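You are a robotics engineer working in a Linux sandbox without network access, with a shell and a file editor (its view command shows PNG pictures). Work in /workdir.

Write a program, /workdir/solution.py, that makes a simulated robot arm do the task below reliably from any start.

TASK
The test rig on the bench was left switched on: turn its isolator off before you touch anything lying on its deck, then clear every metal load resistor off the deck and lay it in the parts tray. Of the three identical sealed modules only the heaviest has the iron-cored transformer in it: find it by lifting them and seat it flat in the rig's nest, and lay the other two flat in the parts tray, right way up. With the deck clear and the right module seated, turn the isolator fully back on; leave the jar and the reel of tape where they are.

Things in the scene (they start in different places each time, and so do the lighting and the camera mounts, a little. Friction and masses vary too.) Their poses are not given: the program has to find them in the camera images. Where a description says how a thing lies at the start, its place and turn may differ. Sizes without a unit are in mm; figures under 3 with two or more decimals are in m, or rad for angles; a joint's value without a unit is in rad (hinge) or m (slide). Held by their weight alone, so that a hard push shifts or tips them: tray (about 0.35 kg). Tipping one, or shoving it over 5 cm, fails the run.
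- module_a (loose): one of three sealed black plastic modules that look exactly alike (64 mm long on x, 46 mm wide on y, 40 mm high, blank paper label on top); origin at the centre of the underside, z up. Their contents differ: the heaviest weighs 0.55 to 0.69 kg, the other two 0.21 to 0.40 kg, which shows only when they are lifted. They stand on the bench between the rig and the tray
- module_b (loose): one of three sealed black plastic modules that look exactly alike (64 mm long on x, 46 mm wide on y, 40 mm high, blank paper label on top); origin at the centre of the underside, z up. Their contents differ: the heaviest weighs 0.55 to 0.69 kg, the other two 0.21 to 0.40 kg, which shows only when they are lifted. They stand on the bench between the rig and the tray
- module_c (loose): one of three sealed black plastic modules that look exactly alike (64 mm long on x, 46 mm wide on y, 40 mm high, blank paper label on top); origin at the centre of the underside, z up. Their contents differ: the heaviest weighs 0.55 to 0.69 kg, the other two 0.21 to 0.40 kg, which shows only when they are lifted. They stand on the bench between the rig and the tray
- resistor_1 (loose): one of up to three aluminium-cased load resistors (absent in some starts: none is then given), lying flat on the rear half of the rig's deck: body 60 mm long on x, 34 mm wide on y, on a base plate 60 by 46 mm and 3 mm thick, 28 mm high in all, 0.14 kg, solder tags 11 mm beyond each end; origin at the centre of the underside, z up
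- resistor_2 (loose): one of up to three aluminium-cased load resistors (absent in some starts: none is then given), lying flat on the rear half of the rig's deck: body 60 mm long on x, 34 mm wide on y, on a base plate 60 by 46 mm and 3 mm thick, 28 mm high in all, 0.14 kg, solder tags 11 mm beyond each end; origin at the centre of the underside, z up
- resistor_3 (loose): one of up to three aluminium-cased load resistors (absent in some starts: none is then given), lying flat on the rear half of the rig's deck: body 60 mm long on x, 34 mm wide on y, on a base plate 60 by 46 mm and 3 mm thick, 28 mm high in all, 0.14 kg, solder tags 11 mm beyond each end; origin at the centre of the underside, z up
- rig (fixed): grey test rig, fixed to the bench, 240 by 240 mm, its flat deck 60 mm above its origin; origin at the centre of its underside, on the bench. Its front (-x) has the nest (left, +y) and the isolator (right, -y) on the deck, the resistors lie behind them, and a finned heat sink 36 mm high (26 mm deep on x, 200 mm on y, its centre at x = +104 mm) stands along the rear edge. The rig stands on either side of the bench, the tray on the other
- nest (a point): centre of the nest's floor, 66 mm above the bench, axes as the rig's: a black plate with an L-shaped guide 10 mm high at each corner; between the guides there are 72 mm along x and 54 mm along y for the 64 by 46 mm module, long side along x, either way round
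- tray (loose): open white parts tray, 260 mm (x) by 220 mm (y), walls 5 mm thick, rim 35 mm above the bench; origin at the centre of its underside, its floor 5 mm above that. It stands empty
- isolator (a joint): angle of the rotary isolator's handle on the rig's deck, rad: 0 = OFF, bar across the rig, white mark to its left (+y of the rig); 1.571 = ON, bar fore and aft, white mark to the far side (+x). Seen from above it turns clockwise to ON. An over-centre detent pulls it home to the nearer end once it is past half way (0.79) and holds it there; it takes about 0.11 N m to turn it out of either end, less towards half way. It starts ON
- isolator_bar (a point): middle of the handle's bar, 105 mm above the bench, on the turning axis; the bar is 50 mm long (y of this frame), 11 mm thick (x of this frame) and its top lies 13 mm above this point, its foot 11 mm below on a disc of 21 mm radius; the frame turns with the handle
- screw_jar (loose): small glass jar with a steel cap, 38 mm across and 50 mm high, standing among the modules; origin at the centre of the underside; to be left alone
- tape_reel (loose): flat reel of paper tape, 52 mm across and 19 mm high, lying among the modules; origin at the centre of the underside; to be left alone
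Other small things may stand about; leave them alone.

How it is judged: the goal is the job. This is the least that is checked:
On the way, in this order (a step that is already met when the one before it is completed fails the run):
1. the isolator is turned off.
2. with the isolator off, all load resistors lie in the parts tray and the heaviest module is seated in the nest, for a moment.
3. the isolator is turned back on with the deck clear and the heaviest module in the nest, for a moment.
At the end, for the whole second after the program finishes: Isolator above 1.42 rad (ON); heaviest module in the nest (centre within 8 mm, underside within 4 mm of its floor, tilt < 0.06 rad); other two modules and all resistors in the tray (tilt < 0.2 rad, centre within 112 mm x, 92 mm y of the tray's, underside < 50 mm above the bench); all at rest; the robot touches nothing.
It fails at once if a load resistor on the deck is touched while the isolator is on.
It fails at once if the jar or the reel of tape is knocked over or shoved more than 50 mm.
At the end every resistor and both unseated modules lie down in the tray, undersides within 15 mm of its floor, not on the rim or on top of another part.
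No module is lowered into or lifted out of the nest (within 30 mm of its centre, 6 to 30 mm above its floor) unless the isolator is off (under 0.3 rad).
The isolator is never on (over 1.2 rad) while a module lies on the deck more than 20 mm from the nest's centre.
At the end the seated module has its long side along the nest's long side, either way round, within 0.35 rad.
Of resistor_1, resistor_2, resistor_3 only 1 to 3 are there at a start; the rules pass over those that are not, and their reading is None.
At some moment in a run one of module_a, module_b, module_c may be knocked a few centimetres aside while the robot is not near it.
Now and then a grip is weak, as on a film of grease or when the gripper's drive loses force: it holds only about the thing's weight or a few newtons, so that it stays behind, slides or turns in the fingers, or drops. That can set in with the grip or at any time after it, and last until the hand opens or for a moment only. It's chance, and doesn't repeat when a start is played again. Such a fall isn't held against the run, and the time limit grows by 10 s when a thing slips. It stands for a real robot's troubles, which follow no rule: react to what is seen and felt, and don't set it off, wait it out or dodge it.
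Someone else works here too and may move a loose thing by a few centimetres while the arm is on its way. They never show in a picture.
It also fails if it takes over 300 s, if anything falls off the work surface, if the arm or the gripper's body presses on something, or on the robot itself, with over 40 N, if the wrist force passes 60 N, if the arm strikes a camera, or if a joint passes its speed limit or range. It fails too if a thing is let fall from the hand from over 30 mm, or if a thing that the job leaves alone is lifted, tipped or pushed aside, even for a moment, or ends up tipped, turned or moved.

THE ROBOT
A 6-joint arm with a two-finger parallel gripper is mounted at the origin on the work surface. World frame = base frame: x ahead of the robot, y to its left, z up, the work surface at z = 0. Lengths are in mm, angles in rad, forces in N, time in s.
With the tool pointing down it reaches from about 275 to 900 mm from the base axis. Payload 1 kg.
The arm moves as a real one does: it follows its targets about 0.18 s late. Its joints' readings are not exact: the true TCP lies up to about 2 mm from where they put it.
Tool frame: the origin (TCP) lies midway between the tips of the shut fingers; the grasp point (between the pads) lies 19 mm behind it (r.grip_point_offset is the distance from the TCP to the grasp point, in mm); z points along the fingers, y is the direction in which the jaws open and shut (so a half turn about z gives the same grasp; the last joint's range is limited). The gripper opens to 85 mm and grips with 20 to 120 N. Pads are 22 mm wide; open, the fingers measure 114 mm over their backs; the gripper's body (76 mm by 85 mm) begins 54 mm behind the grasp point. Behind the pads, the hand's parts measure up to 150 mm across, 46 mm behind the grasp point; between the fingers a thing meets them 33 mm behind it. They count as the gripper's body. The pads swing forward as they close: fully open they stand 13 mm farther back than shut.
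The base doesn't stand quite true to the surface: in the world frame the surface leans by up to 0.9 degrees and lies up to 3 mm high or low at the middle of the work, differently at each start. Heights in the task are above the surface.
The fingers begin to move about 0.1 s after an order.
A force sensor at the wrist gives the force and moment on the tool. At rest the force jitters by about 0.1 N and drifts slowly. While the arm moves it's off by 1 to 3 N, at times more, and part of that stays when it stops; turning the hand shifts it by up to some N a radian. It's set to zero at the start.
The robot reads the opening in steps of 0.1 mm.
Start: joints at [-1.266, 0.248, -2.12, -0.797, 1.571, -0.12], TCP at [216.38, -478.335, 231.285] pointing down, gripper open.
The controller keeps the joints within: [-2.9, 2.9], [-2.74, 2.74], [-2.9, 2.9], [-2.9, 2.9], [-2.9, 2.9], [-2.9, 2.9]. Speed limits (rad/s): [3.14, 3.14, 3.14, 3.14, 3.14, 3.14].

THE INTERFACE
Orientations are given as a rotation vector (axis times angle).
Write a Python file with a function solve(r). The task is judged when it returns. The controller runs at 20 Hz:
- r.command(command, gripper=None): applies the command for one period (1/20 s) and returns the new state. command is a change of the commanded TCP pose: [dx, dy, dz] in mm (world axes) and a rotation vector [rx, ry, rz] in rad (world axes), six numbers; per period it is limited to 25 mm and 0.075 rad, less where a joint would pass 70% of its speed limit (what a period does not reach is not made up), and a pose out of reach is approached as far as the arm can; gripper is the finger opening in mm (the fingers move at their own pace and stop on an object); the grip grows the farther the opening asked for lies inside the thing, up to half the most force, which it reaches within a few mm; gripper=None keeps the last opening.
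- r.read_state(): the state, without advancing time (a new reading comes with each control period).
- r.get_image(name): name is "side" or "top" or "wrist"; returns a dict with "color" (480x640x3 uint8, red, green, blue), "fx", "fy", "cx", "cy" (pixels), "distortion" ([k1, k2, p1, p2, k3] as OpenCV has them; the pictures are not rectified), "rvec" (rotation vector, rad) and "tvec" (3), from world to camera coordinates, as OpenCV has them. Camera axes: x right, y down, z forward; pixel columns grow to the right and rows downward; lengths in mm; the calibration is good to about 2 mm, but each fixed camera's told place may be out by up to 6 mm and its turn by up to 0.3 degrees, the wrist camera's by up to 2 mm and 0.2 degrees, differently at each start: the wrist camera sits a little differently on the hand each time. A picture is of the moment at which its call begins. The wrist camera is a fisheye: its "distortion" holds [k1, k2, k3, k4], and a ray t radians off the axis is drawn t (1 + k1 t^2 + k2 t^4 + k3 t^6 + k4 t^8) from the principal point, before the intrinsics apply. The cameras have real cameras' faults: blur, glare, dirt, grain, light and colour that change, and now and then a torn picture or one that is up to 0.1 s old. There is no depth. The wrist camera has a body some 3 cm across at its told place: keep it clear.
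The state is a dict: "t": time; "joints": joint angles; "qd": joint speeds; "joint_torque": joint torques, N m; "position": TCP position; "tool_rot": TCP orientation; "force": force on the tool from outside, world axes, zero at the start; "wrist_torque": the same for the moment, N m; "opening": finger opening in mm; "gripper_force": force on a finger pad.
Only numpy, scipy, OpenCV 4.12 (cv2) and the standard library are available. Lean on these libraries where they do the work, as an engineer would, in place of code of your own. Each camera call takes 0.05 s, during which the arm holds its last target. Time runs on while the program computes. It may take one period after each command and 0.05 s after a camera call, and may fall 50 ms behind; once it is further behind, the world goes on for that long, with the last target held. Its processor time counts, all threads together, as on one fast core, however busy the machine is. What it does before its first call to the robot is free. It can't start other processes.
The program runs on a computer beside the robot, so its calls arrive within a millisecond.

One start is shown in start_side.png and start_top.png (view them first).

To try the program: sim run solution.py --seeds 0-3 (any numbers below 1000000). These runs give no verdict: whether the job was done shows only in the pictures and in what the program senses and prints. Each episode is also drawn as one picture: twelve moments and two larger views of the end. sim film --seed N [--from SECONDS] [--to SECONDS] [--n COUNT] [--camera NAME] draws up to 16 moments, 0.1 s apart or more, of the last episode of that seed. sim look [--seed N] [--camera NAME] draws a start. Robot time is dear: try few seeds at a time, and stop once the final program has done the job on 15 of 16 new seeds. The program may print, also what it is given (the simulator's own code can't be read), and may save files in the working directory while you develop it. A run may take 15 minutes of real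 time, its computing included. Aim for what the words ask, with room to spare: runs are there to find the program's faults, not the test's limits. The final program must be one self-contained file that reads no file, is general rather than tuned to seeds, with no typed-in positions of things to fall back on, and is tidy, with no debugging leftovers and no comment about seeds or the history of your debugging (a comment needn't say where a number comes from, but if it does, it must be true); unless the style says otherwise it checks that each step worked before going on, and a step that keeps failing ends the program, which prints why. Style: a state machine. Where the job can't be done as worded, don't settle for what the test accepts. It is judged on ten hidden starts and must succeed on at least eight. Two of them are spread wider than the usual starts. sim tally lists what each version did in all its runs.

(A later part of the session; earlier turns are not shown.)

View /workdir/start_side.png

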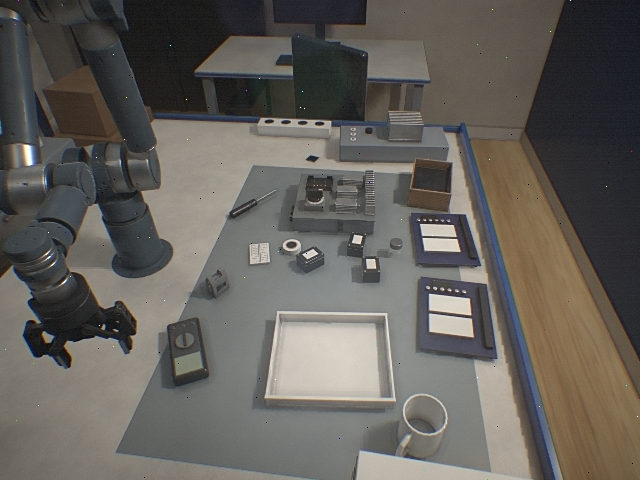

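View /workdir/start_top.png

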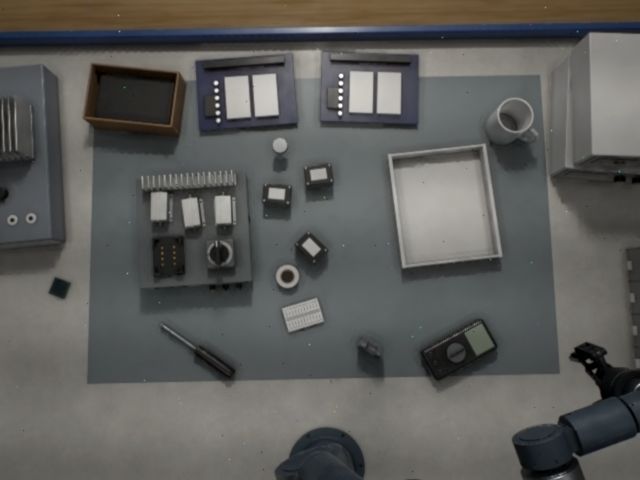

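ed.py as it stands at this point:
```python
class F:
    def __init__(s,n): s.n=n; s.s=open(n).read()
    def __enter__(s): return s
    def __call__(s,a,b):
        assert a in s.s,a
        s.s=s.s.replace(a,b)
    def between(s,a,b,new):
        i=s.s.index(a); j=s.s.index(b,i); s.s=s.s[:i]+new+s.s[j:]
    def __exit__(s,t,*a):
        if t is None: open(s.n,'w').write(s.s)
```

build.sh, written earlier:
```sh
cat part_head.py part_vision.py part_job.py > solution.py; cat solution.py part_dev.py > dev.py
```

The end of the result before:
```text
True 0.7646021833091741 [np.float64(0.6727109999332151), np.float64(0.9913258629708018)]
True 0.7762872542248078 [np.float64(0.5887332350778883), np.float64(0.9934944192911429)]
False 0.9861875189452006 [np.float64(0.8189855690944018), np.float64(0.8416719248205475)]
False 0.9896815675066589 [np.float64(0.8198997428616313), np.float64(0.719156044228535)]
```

```bash
cd /workdir; python3 - <<'E'
from ed import F
with F('part_job.py') as r:
    r('''        print(f"Done after {job.arm.state['t']:.0f} s.")''','''        weights = ", ".join(f"{module.weight:.1f} N" + (" (seated)" if job.scene.in_nest(module) else "")
                            for module in job.scene.of_kind(MODULE))
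        print(f"Done after {job.arm.state['t']:.0f} s. The modules weigh {weights}.")''')
E
sh build.sh; (sim run inj.py --seeds 10,14 > o1.txt 2>&1 &  sim run dev.py --seeds 0,23 > o2.txt 2>&1; wait); cat o1.txt o2.txt
```

```text
seed 10: ran (99.02 s, 7.72 s of it while the program computed)
  peaks (forces smoothed over 0.04 s; joint_speed as a share of its limit): {'wrist_N': 1.86, 'joint_speed': 0.45}; upsets: ['module_b knocked at 17.9 s']
  printed:
    13.3 s: only 2 modules and 1 resistors were found
    30.0 s: only 2 modules and 1 resistors were found
    46.5 s: only 2 modules and 1 resistors were found
    63.3 s: only 2 modules and 1 resistors were found
    80.0 s: only 2 modules and 1 resistors were found
    96.7 s: only 2 modules and 1 resistors were found
    GIVEUP only 2 modules and 1 resistors were found, 6 times
    tag 482 wall [192. 140.] 108 res 0 weights []
seed 14: ran (185.42 s, 5.12 s of it while the program computed)
  peaks (forces smoothed over 0.04 s; joint_speed as a share of its limit): {'wrist_N': 24.8, 'joint_speed': 0.45}; upsets: ['module_c knocked at 52.7 s']
  printed:
    INJECT resistor 31.4 [ 545. -165.  126.]
    31.8 s: the resistor left the fingers
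    33.6 s: looking for the resistor
    INJECT resistor 59.7 [553. 103.  75.]
    60.1 s: the resistor left the fingers
    61.9 s: looking for the resistor
    INJECT resistor 86.8 [ 538. -193.  127.]
    87.3 s: the resistor left the fingers
    89.2 s: looking for the resistor
    INJECT module 115.0 [ 486. -204.  109.]
    115.5 s: the module left the fingers
    117.2 s: looking for the module
    123.2 s: the module or a neighbour is not where it was
    done 184.025
    tag 365 wall [411. 157.] 118 res 3 weights [[3.72], [6.62, 6.49], [2.46]]
seed 10 drawn, picture: /workdir/pics/film_21_10.png
seed 14 drawn, picture: /workdir/pics/film_21_14.png
2 run
seed 0: ran (118.97 s, 2.62 s of it while the program computed)
  peaks (forces smoothed over 0.04 s; joint_speed as a share of its limit): {'wrist_N': 10.73, 'joint_speed': 0.45}; upsets: ['module_a knocked at 52.8 s']
  printed:
    84.6 s: the module or a neighbour is not where it was
    86.9 s: the module or a neighbour is not where it was
    done 117.575
    tag 1465 wall [271. 115.] 82 res 2 weights [[2.32], [3.51], [6.48]]
seed 23: ran (126.82 s, 5.97 s of it while the program computed)
  peaks (forces smoothed over 0.04 s; joint_speed as a share of its limit): {'wrist_N': 15.75, 'joint_speed': 0.45}; upsets: ['tray was moved 27 mm at 1.3 s', 'module_c knocked at 36.3 s']
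  printed:
    13.2 s: only 2 modules and 1 resistors were found
    30.0 s: only 2 modules and 1 resistors were found
    83.1 s: looking for the module
    115.9 s: looking for the module
    GIVEUP a module is lost, or has fallen over and cannot be stood up again
    tag 747 wall [264. 145.] 110 res 1 weights [[3.66, 3.55], [], [6.3]]
seed 0 drawn, picture: /workdir/pics/film_20_0.png
seed 23 drawn, picture: /workdir/pics/film_20_23.png
2 run
```

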